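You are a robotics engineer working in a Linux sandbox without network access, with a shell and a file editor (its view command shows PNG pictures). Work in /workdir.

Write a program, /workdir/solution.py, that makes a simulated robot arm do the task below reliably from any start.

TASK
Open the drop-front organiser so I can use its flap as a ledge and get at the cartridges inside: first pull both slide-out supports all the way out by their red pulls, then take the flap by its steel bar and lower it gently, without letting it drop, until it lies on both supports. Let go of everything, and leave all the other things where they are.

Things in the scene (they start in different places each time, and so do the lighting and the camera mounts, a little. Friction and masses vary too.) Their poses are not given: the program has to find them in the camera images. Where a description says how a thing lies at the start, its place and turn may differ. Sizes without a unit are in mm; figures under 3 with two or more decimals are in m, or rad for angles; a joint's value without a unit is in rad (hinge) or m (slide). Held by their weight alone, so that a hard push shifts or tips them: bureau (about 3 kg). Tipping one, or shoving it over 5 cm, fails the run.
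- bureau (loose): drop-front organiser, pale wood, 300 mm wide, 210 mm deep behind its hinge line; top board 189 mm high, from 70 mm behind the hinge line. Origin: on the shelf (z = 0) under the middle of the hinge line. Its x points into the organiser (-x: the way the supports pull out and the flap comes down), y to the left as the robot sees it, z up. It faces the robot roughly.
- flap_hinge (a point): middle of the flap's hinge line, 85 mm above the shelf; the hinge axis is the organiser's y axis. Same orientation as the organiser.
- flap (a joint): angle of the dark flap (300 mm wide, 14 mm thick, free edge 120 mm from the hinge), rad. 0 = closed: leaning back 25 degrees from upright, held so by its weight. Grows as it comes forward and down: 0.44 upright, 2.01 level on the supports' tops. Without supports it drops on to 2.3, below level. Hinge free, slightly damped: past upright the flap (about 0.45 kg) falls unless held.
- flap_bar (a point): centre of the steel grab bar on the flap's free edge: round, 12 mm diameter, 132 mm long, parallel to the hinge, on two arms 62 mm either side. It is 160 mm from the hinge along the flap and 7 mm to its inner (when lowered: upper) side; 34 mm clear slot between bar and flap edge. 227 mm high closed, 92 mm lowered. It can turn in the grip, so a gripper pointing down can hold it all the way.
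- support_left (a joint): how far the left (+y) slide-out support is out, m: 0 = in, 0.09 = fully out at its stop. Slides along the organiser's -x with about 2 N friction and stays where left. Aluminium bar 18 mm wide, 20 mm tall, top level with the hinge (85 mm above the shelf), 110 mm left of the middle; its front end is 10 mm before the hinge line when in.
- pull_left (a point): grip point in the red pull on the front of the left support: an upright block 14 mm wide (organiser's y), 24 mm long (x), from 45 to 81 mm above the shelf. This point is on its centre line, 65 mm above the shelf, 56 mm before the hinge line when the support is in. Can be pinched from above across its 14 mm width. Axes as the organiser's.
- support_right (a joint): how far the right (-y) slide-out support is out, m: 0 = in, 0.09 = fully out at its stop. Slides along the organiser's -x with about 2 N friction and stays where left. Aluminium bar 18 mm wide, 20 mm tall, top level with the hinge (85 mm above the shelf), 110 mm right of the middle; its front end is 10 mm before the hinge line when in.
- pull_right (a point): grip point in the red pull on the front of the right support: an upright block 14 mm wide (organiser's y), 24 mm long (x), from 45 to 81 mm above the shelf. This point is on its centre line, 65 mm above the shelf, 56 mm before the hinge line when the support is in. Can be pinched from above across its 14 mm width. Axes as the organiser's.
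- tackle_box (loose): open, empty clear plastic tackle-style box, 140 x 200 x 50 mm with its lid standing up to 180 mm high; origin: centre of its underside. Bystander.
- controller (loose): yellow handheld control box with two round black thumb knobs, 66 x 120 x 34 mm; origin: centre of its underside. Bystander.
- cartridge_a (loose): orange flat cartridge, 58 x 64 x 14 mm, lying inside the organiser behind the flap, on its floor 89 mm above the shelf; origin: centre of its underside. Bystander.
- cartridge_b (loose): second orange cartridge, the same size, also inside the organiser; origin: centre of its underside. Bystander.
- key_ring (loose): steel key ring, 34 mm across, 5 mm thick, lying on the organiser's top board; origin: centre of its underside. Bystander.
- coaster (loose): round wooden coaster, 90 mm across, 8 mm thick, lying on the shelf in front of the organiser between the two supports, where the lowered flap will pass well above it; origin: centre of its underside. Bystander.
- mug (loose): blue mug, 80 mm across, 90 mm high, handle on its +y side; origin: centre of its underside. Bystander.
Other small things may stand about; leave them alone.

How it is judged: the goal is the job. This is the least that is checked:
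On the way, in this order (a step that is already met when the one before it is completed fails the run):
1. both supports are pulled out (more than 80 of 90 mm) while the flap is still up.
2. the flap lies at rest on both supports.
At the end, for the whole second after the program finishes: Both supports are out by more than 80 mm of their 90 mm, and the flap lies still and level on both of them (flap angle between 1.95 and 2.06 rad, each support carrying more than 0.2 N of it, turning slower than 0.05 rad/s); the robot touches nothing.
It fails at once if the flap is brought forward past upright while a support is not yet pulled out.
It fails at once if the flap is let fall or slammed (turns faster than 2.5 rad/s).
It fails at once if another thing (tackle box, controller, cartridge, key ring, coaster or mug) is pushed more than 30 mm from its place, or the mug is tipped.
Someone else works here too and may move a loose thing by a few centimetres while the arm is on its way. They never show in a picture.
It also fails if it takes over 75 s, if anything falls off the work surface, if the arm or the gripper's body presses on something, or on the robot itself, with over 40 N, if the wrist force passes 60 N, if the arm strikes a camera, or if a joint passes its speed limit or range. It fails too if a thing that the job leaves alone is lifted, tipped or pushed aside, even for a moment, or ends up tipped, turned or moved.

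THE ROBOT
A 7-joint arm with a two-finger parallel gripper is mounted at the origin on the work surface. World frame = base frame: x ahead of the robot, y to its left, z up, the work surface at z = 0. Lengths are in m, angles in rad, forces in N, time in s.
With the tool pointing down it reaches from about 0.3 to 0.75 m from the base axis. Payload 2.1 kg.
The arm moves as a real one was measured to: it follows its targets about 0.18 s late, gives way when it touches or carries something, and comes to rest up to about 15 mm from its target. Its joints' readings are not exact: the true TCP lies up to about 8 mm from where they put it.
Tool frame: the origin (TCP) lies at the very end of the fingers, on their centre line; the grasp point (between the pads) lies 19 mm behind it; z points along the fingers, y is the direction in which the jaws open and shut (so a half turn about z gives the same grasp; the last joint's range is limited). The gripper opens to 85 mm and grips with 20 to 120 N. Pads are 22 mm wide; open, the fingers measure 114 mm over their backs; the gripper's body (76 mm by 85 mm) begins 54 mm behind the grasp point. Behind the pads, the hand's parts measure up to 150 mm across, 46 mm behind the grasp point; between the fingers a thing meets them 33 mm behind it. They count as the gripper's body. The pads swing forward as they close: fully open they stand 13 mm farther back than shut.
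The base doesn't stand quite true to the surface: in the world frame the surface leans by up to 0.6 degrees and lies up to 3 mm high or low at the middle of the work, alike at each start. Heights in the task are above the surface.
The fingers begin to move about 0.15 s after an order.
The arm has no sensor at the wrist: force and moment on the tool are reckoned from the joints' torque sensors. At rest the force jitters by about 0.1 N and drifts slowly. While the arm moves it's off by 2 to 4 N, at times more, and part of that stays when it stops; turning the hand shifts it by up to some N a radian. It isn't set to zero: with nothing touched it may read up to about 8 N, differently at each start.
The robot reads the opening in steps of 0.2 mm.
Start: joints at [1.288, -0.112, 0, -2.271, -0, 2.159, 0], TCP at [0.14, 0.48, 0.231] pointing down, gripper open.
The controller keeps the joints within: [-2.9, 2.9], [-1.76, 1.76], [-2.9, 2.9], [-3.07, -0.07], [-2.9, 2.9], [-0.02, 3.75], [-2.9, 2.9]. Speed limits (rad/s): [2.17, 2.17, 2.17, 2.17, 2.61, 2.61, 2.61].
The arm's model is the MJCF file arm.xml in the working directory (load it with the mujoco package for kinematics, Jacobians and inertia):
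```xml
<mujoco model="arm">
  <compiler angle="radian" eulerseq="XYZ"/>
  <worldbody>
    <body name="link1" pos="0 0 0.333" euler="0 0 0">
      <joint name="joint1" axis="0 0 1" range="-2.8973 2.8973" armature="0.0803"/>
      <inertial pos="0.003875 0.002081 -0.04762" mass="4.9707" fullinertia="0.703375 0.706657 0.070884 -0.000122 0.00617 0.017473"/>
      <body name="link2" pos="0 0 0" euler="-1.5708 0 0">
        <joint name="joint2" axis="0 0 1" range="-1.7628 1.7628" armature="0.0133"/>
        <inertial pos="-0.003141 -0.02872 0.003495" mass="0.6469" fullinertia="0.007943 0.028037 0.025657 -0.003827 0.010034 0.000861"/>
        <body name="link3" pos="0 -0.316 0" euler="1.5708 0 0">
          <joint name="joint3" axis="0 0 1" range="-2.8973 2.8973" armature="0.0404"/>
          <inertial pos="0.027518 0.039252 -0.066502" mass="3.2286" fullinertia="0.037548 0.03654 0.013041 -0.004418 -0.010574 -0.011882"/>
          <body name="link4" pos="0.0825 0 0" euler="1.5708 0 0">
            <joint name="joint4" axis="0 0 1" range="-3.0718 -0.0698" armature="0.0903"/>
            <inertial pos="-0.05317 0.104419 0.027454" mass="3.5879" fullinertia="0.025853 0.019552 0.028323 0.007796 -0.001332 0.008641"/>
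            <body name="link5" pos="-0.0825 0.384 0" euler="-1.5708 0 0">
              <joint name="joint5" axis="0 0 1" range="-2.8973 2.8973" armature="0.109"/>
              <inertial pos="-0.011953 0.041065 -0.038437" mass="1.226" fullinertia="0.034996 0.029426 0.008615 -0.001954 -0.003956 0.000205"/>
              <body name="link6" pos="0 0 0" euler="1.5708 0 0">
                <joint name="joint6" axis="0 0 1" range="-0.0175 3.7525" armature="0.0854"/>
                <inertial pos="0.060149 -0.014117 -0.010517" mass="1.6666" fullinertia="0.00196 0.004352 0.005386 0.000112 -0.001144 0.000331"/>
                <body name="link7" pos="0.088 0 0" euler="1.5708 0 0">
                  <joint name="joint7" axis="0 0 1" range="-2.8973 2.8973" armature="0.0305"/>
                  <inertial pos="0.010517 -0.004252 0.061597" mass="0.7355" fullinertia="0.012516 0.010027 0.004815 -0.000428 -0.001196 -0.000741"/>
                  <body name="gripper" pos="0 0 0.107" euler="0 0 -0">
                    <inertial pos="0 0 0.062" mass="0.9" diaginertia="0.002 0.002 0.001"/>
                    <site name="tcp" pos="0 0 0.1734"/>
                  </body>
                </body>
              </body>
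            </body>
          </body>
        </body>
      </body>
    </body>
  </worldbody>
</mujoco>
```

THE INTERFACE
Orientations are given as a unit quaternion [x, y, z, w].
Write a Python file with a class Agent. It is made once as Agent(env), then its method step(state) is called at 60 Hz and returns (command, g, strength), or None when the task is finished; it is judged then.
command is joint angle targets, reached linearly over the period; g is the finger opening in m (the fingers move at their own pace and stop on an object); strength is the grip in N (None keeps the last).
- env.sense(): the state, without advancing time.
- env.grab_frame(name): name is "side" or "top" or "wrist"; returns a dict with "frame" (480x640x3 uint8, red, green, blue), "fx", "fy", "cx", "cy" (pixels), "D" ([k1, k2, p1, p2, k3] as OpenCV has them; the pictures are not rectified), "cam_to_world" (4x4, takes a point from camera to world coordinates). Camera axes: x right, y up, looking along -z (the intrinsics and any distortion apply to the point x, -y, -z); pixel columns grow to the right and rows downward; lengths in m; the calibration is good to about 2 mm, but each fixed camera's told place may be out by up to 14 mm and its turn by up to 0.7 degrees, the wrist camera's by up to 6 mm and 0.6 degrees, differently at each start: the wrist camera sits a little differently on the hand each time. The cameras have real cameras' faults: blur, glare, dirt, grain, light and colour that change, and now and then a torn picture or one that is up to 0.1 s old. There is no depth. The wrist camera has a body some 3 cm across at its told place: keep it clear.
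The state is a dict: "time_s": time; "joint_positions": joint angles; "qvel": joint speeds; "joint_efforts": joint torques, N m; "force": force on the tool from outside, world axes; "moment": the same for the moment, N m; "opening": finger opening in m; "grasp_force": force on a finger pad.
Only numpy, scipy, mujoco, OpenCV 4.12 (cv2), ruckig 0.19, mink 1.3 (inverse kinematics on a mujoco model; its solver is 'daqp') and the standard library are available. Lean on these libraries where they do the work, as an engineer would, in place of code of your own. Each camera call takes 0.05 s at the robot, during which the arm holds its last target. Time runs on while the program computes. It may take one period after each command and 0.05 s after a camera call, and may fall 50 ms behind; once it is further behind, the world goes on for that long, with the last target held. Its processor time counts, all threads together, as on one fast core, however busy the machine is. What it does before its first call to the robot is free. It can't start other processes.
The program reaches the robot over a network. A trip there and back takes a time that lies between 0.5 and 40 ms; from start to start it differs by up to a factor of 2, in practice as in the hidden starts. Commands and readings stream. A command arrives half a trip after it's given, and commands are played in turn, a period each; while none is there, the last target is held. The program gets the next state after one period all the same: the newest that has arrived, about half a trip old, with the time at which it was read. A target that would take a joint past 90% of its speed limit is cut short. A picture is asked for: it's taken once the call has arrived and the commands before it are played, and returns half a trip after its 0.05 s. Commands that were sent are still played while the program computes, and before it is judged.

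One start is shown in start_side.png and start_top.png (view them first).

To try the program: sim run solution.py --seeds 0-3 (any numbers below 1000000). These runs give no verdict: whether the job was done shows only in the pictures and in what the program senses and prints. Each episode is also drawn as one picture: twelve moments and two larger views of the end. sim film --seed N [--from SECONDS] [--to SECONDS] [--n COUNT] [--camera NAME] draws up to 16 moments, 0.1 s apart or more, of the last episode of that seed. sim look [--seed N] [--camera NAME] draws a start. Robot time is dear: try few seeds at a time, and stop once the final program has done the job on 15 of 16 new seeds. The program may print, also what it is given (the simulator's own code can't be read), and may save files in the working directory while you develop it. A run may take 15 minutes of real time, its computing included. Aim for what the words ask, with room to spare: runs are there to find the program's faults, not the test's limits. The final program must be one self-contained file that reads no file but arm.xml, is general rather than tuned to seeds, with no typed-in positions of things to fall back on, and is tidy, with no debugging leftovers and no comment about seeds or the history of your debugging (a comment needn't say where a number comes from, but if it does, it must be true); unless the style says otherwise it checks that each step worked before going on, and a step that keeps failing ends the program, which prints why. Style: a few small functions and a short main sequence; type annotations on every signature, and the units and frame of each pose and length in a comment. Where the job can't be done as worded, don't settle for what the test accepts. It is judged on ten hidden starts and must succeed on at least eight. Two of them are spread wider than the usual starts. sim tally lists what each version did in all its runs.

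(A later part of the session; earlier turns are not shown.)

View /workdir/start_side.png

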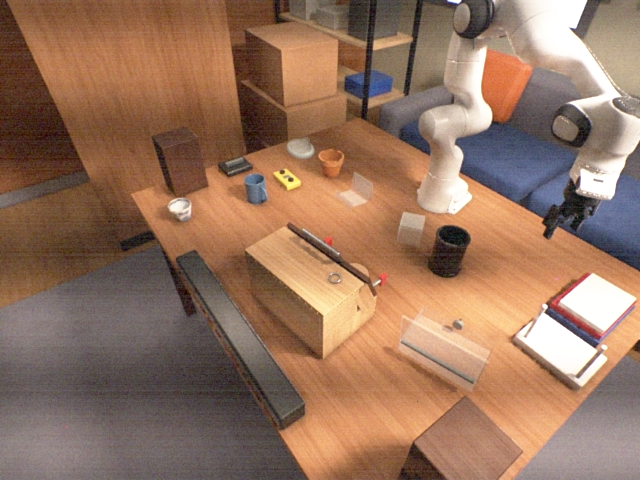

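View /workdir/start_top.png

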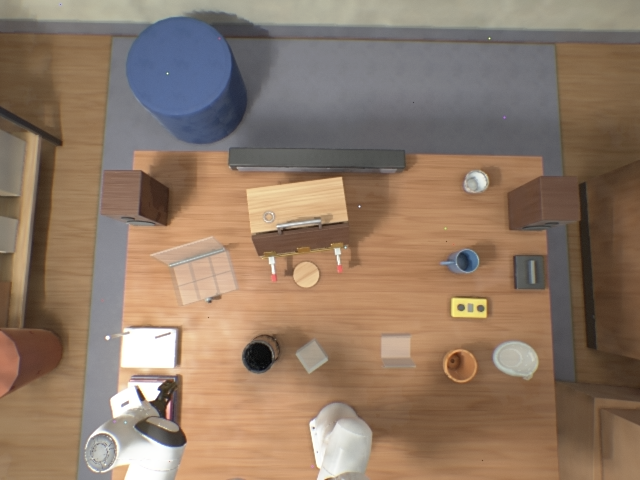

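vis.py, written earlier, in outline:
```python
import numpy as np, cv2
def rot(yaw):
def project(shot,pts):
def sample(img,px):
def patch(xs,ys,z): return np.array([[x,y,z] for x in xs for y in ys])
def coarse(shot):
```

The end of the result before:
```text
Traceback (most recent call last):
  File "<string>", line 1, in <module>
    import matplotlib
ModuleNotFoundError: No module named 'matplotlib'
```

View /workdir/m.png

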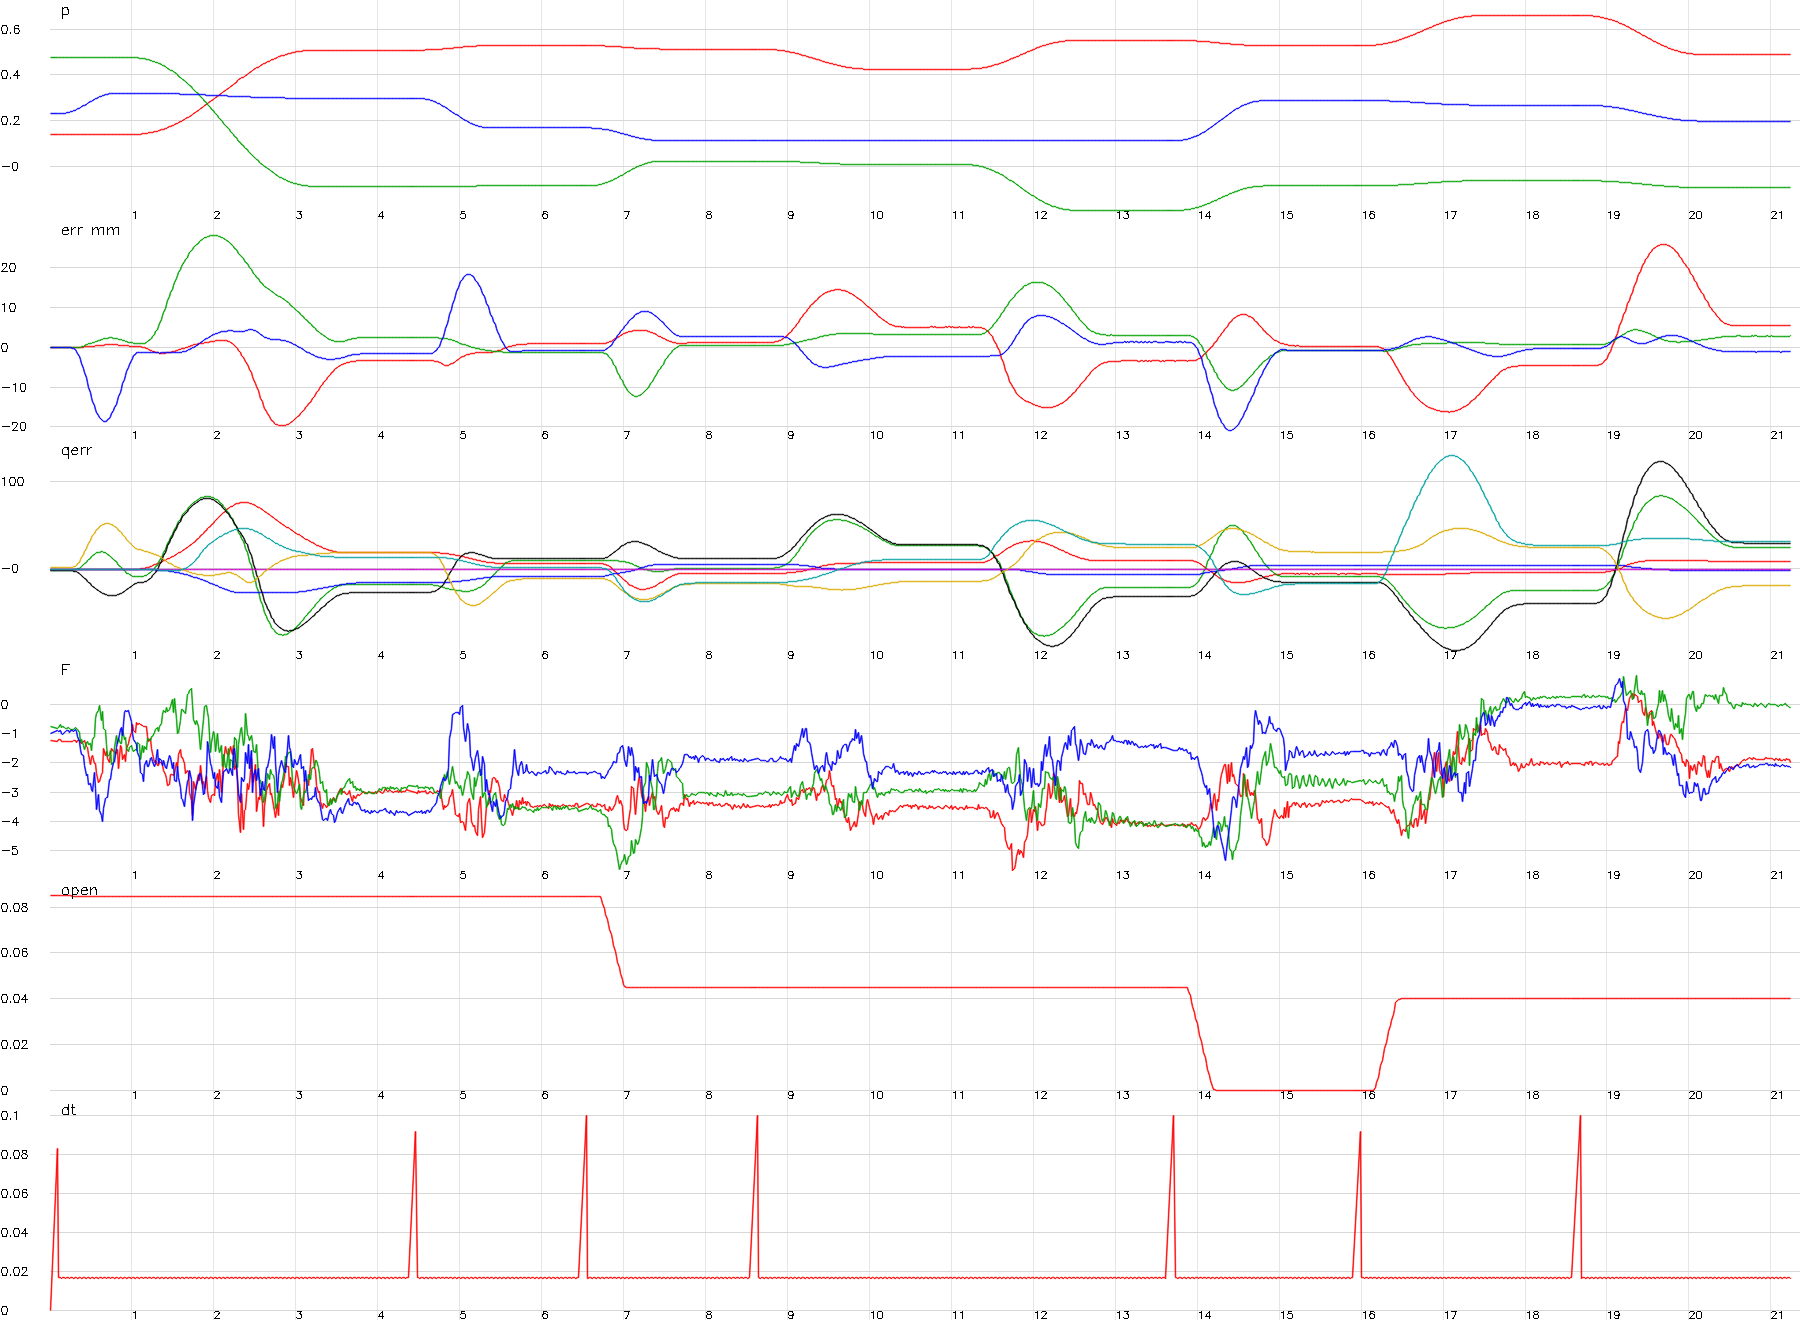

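```bash
cd /workdir; cat > t2.py <<'E'
from vis import *
import pickle,glob,time,itertools
from scipy.optimize import least_squares
from scipy.spatial.transform import Rotation as Ro
np.set_printoptions(precision=2,suppress=True,linewidth=150)
BOX=np.array(list(itertools.product([-.012,.012],[-.007,.007],[-.02,.016])))
PULL=np.array([[-.056,.11,.065],[-.056,-.11,.065]])
def place(o,p): return p@rot(o[3]).T+o[:3]
def redness(fr):
    r,g,b=cv2.GaussianBlur(fr.astype(np.float32),(0,0),.7).transpose(2,0,1)
    return np.minimum(r+b-2*g,r-g)/(r+g+b+60)
def find(shot,red,o,p,rad):
    c=project(shot,place(o,p));h=project(shot,place(o,p+BOX))-c
    n=int(np.abs(h).max())+6;k=np.zeros((8*(2*n+1),)*2,np.uint8)
    cv2.fillConvexPoly(k,cv2.convexHull(np.round((h+n+.5)*8-.5).astype(np.int32)),255)
    k=cv2.resize(k,(2*n+1,)*2,interpolation=cv2.INTER_AREA).astype(np.float32)/255
    ring=cv2.dilate(k,np.ones((7,7)))-k
    w=cv2.getRectSubPix(red,(2*(n+rad)+1,)*2,tuple(c))
    R=cv2.matchTemplate(w,k/k.sum()-ring/ring.sum(),cv2.TM_CCORR)
    R=cv2.resize(R,None,fx=4,fy=4,interpolation=cv2.INTER_CUBIC);_,s,_,loc=cv2.minMaxLoc(R)
    return c+(np.array(loc)+.5)/4-.5-rad,s
def mounted(shot,m):
    E=np.eye(4);E[:3,:3]=Ro.from_rotvec(m[3:]).as_matrix();E[:3,3]=m[:3]
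    return {**shot,'cam_to_world':shot['cam_to_world']@E}
def bundle(V,o):
    def res(x): return np.r_[np.concatenate([(project(mounted(s,x[4:]),place(x[:4],PULL))-px).ravel() for s,px in V])/.7,x[2]/.005,x[4:7]/.003,x[7:]/.006]
    r=least_squares(res,np.r_[o,np.zeros(6)],x_scale=.01);return r.x,r.fun
if __name__=='__main__':
  for k,f in enumerate(sorted(glob.glob('d/p1*'))):
    o,log,sh=pickle.load(open(f,'rb'));o=np.array([o[0],o[1],0,o[2]])
    p=np.array([l[2] for l in log])[:,:3];pm=np.array([l[3] for l in log])[:,:3];best=[]
    for d in range(0,10):
      for tau in (.1,.13,.16,.19,.22,.25):
        e=p[0].copy();E=[]
        for i in range(len(p)): e+=(p[max(0,i-d)]-e)/60/tau;E.append(e.copy())
        best.append((np.std(np.array(E)-pm)*1e3,d,tau))
    print(sorted(best)[:3])
    V=[];reds=[]
    for n,st,s in sh:
        red=redness(s['frame']);reds.append(red);r=[find(s,red,o,p,40) for p in PULL];V.append((s,np.array([a for a,b in r])))
    x,_=bundle(V[:2],o);V=[]
    for (n,st,s),red in zip(sh,reds):
        r=[find(mounted(s,x[4:]),red,x[:4],p,15) for p in PULL];V.append((s,np.array([a for a,b in r])));print(n,[round(b,2) for a,b in r])
    for idx in ([0,1,2,3,4,5],[0,1,5],[0,1,2,3,4],[0,5],[1,5,2]):
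        x,fun=bundle([V[i] for i in idx],o);print(idx,x*1e3);print('    ',fun[:-7]*.7)
    x,fun=bundle(V[:6],o);ims=[]
    for s,px in V:
        im=s['frame'][...,::-1].copy();sm=mounted(s,x[4:])
        for P in PULL:
            cv2.polylines(im,[cv2.convexHull((project(sm,place(x[:4],P+BOX))*16).astype(np.int32))],True,(0,255,0),1,cv2.LINE_AA,4)
        for a,b in (([.074,-.066,.227],[.074,.066,.227]),([.07,-.15,.189],[.07,.15,.189]),([.07,-.15,.189],[.21,-.15,.189])):
            u=(project(sm,place(x[:4],np.array([a,b])))*16).astype(int);cv2.line(im,tuple(u[0]),tuple(u[1]),(0,255,0),1,cv2.LINE_AA,4)
        ims.append(im)
    ims+=[cv2.cvtColor((reds[i]*500).clip(0,255).astype(np.uint8),8) for i in (1,3)]
    cv2.imwrite(f'm{k}.png',np.vstack([np.hstack(ims[i:i+3]) for i in (0,3,6)]))
E
python t2.py
```

View /workdir/m0.png

```text
[(np.float64(3.9342372606439278), 8, 0.13), (np.float64(4.060738641895091), 9, 0.13), (np.float64(4.072869333994802), 9, 0.1)]
hi [0.08, 0.11]
lo [0.03, 0.14]
left [0.13, 0.16]
right [0.01, 0.12]
shut [0.08, 0.12]
bar [0.05, 0.09]
mid [0.11, 0.13]
[0, 1, 2, 3, 4, 5] [563.91 -81.    10.59 215.57   1.34  -1.85  -4.54  -8.25  12.02   0.37]
     [ 6.4  -0.02  4.72 -0.05 -3.17 -1.33  0.2  -0.2  -0.75  1.84 -4.76 -0.42 -4.53 -1.04  1.24  0.87  6.31 -0.32  4.39 -0.04  1.67  2.4  -1.28 -1.5 ]
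[0, 1, 5] [562.52 -83.41  12.18 206.43  -9.64   0.37  -4.32  -9.75 -21.51  -6.69]
     [ 3.99  0.54  1.58 -0.24 -2.95 -0.34 -0.95 -0.27  0.39  1.51 -0.62 -0.73]
[0, 1, 2, 3, 4] [559.2  -81.55  10.54 217.66   1.84   1.85  -3.55  -4.25  12.97   1.08]
     [ 6.45  0.26  4.71  0.44 -3.14 -1.44  0.07  0.03 -0.86  1.37 -4.79 -0.47 -4.03 -1.37  0.9   1.02  6.44 -0.07  4.47  0.44]
[0, 5] [559.83 -88.7    5.56 204.46  -1.36   1.63  -1.61  -2.2   -0.51  -0.67]
     [-0.36  0.77  0.35 -0.95  0.78  0.29 -0.74 -0.21]
[1, 5, 2] [564.71 -80.69   9.62 221.97  -0.48  -1.6   -4.07 -11.44  10.47   6.13]
     [-2.5  -1.11  2.28  0.03  1.6   1.93 -1.26 -1.24  1.04  1.45 -0.9  -0.77]
[(np.float64(3.591917162791182), 8, 0.13), (np.float64(3.6228657485858107), 9, 0.1), (np.float64(3.7521030028488407), 9, 0.13)]
hi [0.14, 0.16]
lo [0.13, 0.19]
left [0.17, 0.24]
right [0.08, 0.16]
shut [0.14, 0.16]
bar [0.14, 0.12]
mid [0.16, 0.17]
[0, 1, 2, 3, 4, 5] [518.66 196.64   2.21 533.61  -4.51   2.3   -0.23   4.04 -12.94   1.86]
     [ 1.05 -0.5   2.1  -0.1  -0.19  0.15  0.88 -0.51 -1.59  0.77 -1.42  0.13 -0.65  0.57  0.08 -0.66  0.89 -0.51  1.5  -0.11  1.83 -0.43 -1.72  0.4 ]
[0, 1, 5] [518.42 196.34   3.68 524.84  -2.43   3.28  -0.47   1.41 -10.54  -1.18]
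     [ 0.85 -0.17  1.25 -0.47 -0.47  0.99 -0.89 -0.72  1.29 -0.03 -1.27 -0.03]
[0, 1, 2, 3, 4] [516.4  200.99   2.01 537.52  -0.09   1.75  -0.37   6.02 -13.87   2.96]
     [ 0.97 -0.55  2.07  0.21 -0.21 -0.14  0.94 -0.27 -1.53  0.32 -1.33  0.36 -0.74  0.18  0.16 -0.37  0.82 -0.46  1.5   0.32]
[0, 5] [518.72 194.85   3.63 516.32   0.72   3.75  -0.28   2.37  -4.21   0.44]
     [-0.11  0.71  0.3  -0.88  0.68  0.18 -0.67 -0.29]
[1, 5, 2] [518.36 197.79   2.7  532.46  -2.47   2.84  -0.3   -0.9   -7.76   2.79]
     [ 0.71  0.06  1.36 -1.    1.64 -0.28 -1.5   0.18 -1.34  0.93 -0.33 -0.28]
```

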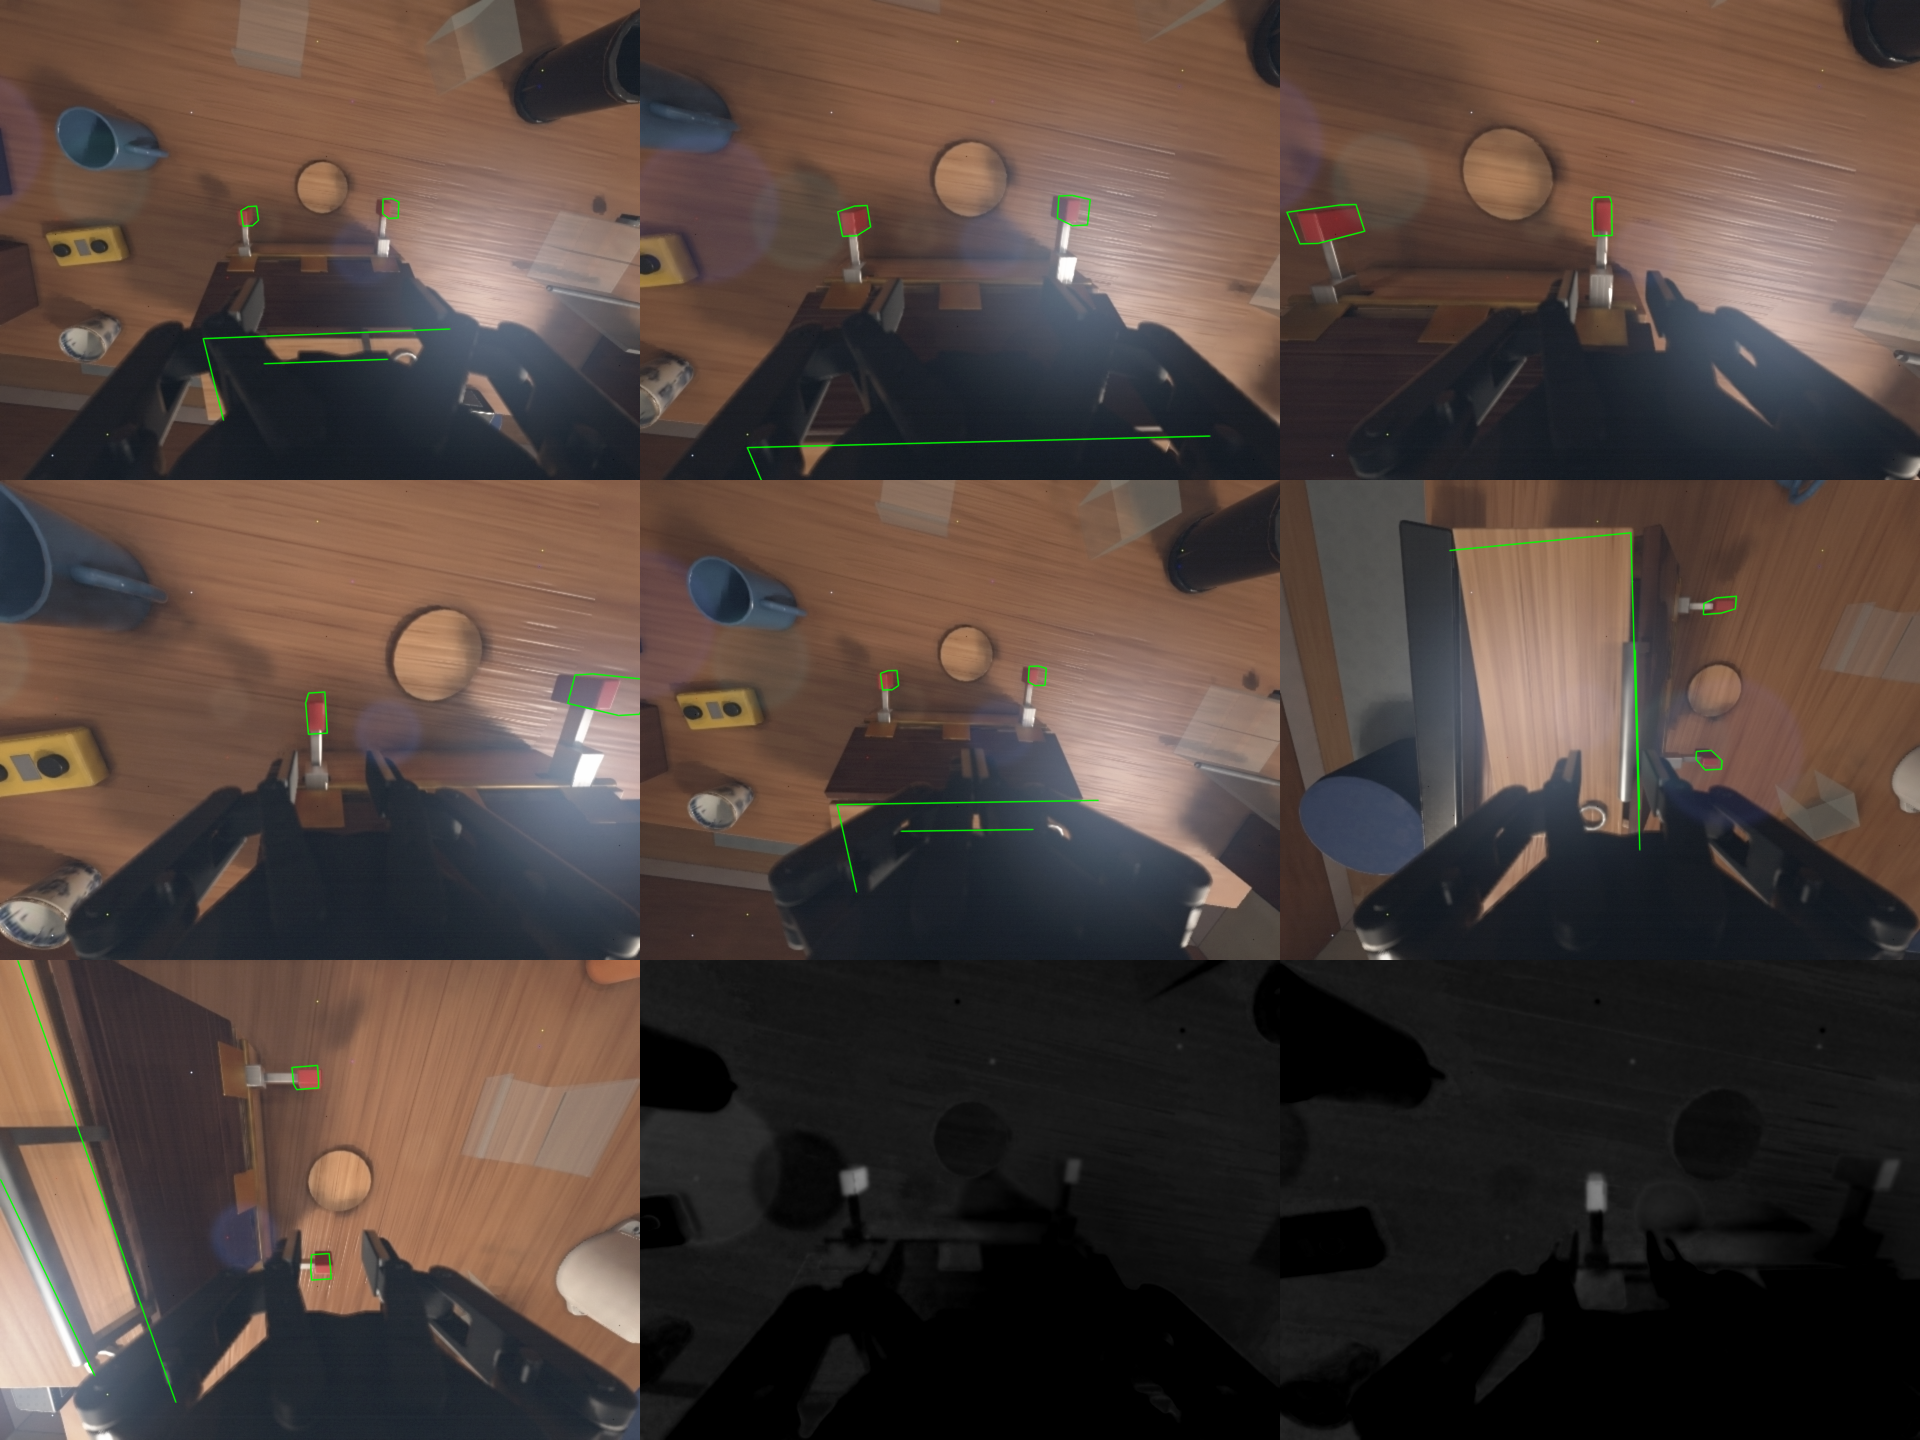

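```bash
cd /workdir; python - <<'E'
s=open('t2.py').read()
a=s.index("    n=int(np.abs(h)");b=s.index("    w=cv2.getRect")
s=s[:a]+'''    n=int(np.abs(h[1::2]).max())+6
    def fill(h):
        k=np.zeros((8*(2*n+1),)*2,np.uint8)
        cv2.fillConvexPoly(k,cv2.convexHull(np.round((h+n+.5)*8-.5).astype(np.int32)),255)
        return cv2.resize(k,(2*n+1,)*2,interpolation=cv2.INTER_AREA).astype(np.float32)/255
    k=fill(h[1::2]);ring=np.maximum(cv2.dilate(k,np.ones((7,7)))-fill(h),0)
'''+s[b:]
s=s.replace("[-.02,.016]","[-.036,0]").replace(",.065]",",.081]").replace("[0,5],[1,5,2]","[0,5],[1,5,2],[6,1,2,3],[6,5,1,2,3,0,4]")
open('t2.py','w').write(s)
E
python t2.py
```

View /workdir/m0.png

```text
[(np.float64(3.9342372606439278), 8, 0.13), (np.float64(4.060738641895091), 9, 0.13), (np.float64(4.072869333994802), 9, 0.1)]
hi [0.1, 0.12]
lo [0.05, 0.14]
left [0.14, 0.15]
right [0.05, 0.13]
shut [0.09, 0.13]
bar [0.08, 0.11]
mid [0.12, 0.14]
[0, 1, 2, 3, 4, 5] [560.74 -86.53   3.97 219.27  -8.1    1.88  -0.76  -6.11 -14.77  -3.41]
     [ 1.64 -0.08  2.65 -0.01 -0.95 -0.22  0.84 -0.54 -1.96  0.71 -1.53 -0.18 -0.31  0.23  0.04 -0.3   0.87 -0.13  2.2   0.2   1.35 -0.97 -1.41  0.87]
[0, 1, 5] [561.   -86.33   5.54 215.44  -5.64   1.71  -1.54  -6.49 -11.1   -2.78]
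     [ 1.66  0.31  1.75 -0.15 -0.9   0.44 -1.4  -0.69  1.04 -0.21 -1.08  0.25]
[0, 1, 2, 3, 4] [559.09 -77.64   3.75 223.04   0.16   1.73  -0.84  -4.61 -16.86  -1.77]
     [ 1.5  -0.12  2.57  0.22 -0.99 -0.4   0.98 -0.31 -1.7   0.32 -1.51 -0.01 -0.6  -0.1   0.32 -0.09  0.75 -0.    2.18  0.6 ]
[0, 5] [559.97 -88.27   4.77 208.59  -0.53   1.47  -1.36  -2.3   -1.21  -0.39]
     [-0.16  0.76  0.18 -0.87  0.76  0.1  -0.68 -0.1 ]
[1, 5, 2] [561.93 -84.9    4.68 219.71  -5.49   0.55  -1.68  -6.37  -6.57  -0.89]
     [ 0.89 -0.01  1.4  -0.58  1.42 -0.26 -1.33  0.34 -1.62  0.84 -0.28 -0.48]
[6, 1, 2, 3] [562.75 -85.36   3.7  222.36  -7.3   -0.76  -1.39  -2.96 -12.67  -2.04]
     [-0.09  0.66 -0.06 -0.18 -0.6  -0.29  1.47 -0.21 -1.74  0.24  0.02 -0.15  0.44  0.04  0.41  0.02]
[6, 5, 1, 2, 3, 0, 4] [561.87 -85.95   3.46 221.05  -7.47   0.91  -1.61  -6.3  -13.84  -1.85]
     [ 0.41  0.81  0.99  0.03  0.58 -1.32 -2.42  0.21 -0.97 -0.23  0.79 -0.49 -2.22  0.5  -1.42 -0.32 -0.05  0.41 -0.14 -0.04  1.7  -0.12  2.71 -0.01
  0.93 -0.17  2.25  0.22]
[(np.float64(3.591917162791182), 8, 0.13), (np.float64(3.6228657485858107), 9, 0.1), (np.float64(3.7521030028488407), 9, 0.13)]
hi [0.16, 0.17]
lo [0.14, 0.19]
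left [0.19, 0.21]
right [0.08, 0.17]
shut [0.16, 0.18]
bar [0.16, 0.15]
mid [0.14, 0.2]
[0, 1, 2, 3, 4, 5] [518.39 194.25  -0.11 533.99  -9.6    3.63   1.67   3.24 -29.6   -1.6 ]
     [-0.57 -0.35  1.31 -0.13 -2.76  0.07  1.71 -0.57 -1.63  0.36 -0.36  0.29  2.24  1.42  0.03 -1.23 -0.8  -0.46  0.85 -0.11  1.68 -1.64 -1.86  1.27]
[0, 1, 5] [518.32 196.51   3.2  527.72  -2.5    2.94  -0.39  -0.02 -14.29  -1.79]
     [ 1.27 -0.11  1.26 -0.57 -0.72  1.02 -0.9  -0.72  1.44  0.09 -1.38 -0.1 ]
[0, 1, 2, 3, 4] [516.18 204.11  -0.39 538.73  -0.84   0.71   0.84   4.44 -31.88   0.31]
     [-0.72 -0.5   1.26  0.07 -2.78 -0.27  1.91 -0.36 -1.46 -0.06 -0.26  0.62  1.8   1.05  0.37 -0.91 -0.99 -0.39  0.81  0.33]
[0, 5] [518.66 194.57   2.54 519.14   1.3    3.7    0.11   1.23  -5.76   0.36]
     [-0.05  0.89  0.26 -1.02  0.84  0.19 -0.78 -0.31]
[1, 5, 2] [518.27 198.11   2.33 533.9   -2.69   2.5   -0.27  -2.65 -11.61   1.39]
     [ 0.82  0.14  1.75 -1.06  1.74 -0.15 -1.55  0.12 -1.67  0.9  -0.38 -0.29]
[6, 1, 2, 3] [521.08 198.07  -0.46 539.56  -7.91   1.55   0.95  -6.69 -29.87  -0.56]
     [-0.31  4.26  0.08 -2.49 -3.04 -0.9   2.16 -0.65 -1.82 -0.38  0.99  0.73  1.16  0.86  0.1  -0.76]
[6, 5, 1, 2, 3, 0, 4] [520.56 196.59  -1.71 539.85  -8.07   1.71  -0.44   0.82 -27.18   2.96]
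     [ 1.05  5.26  2.46 -1.79 -0.26 -2.77 -4.36 -0.44 -2.91 -0.06  1.76 -0.48 -2.29 -0.24  0.4  -0.1   2.34  1.98 -0.46 -0.48 -0.46 -0.66  1.51 -0.29
 -0.68 -0.75  1.03 -0.2 ]
```

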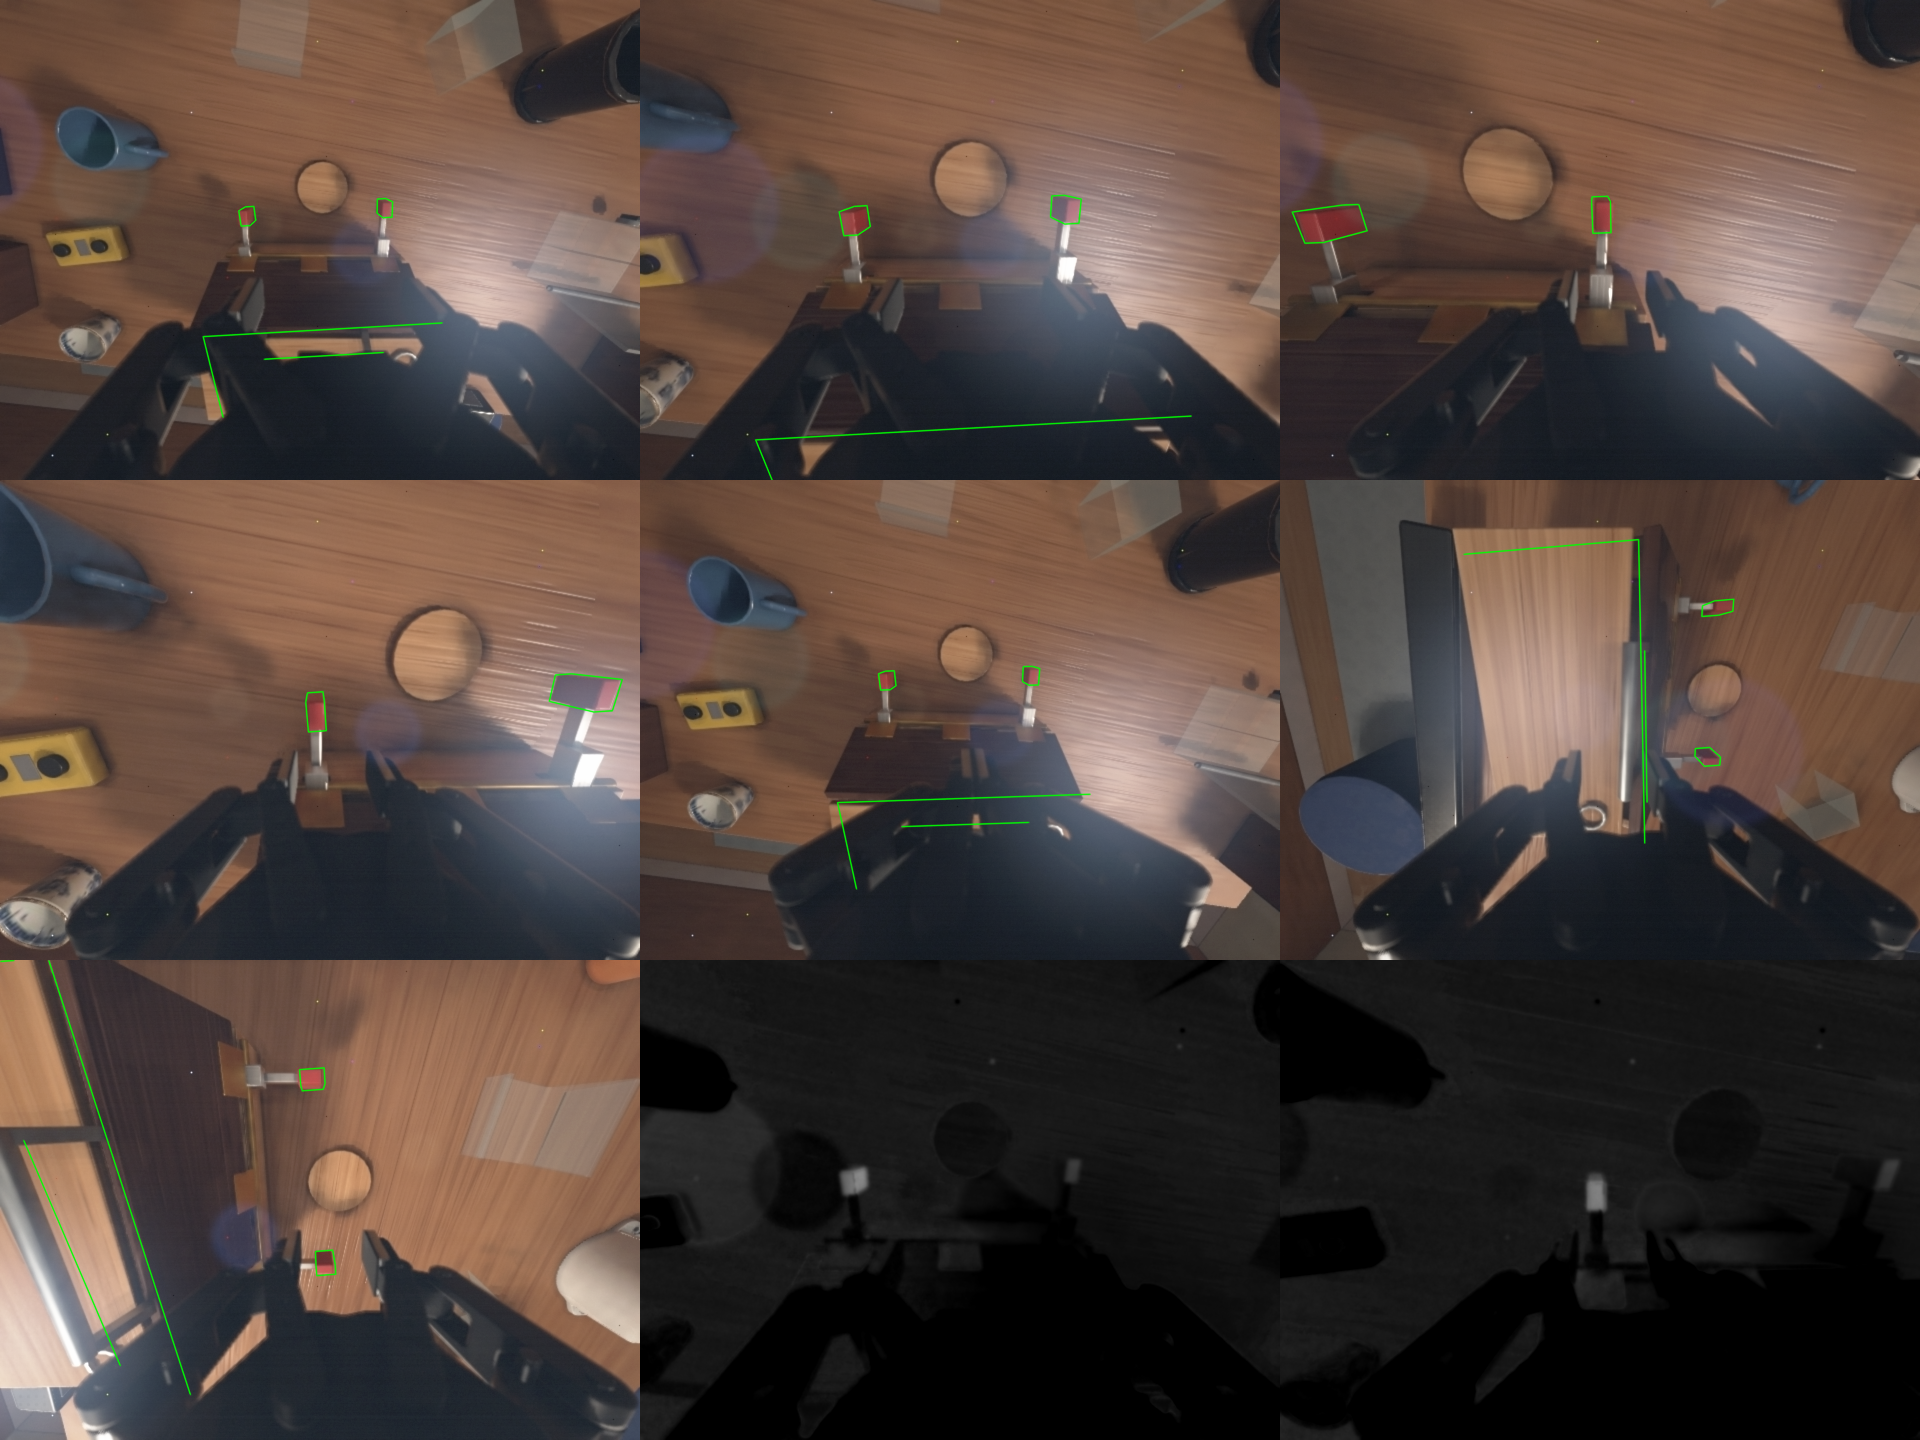

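```bash
cd /workdir; python -c "
import pickle,glob,cv2,numpy as np
rows=[]
for f in sorted(glob.glob('d/p1*')):
    o,log,sh=pickle.load(open(f,'rb'))
    rows.append(np.hstack([cv2.resize((255*(sh[i][2]['frame'][190:350,250:410,::-1]/255)**.7).astype(np.uint8),None,fx=3,fy=3,interpolation=cv2.INTER_CUBIC) for i in (2,3,4,5)]))
cv2.imwrite('m.png',np.vstack(rows))
"
```

View /workdir/m.png

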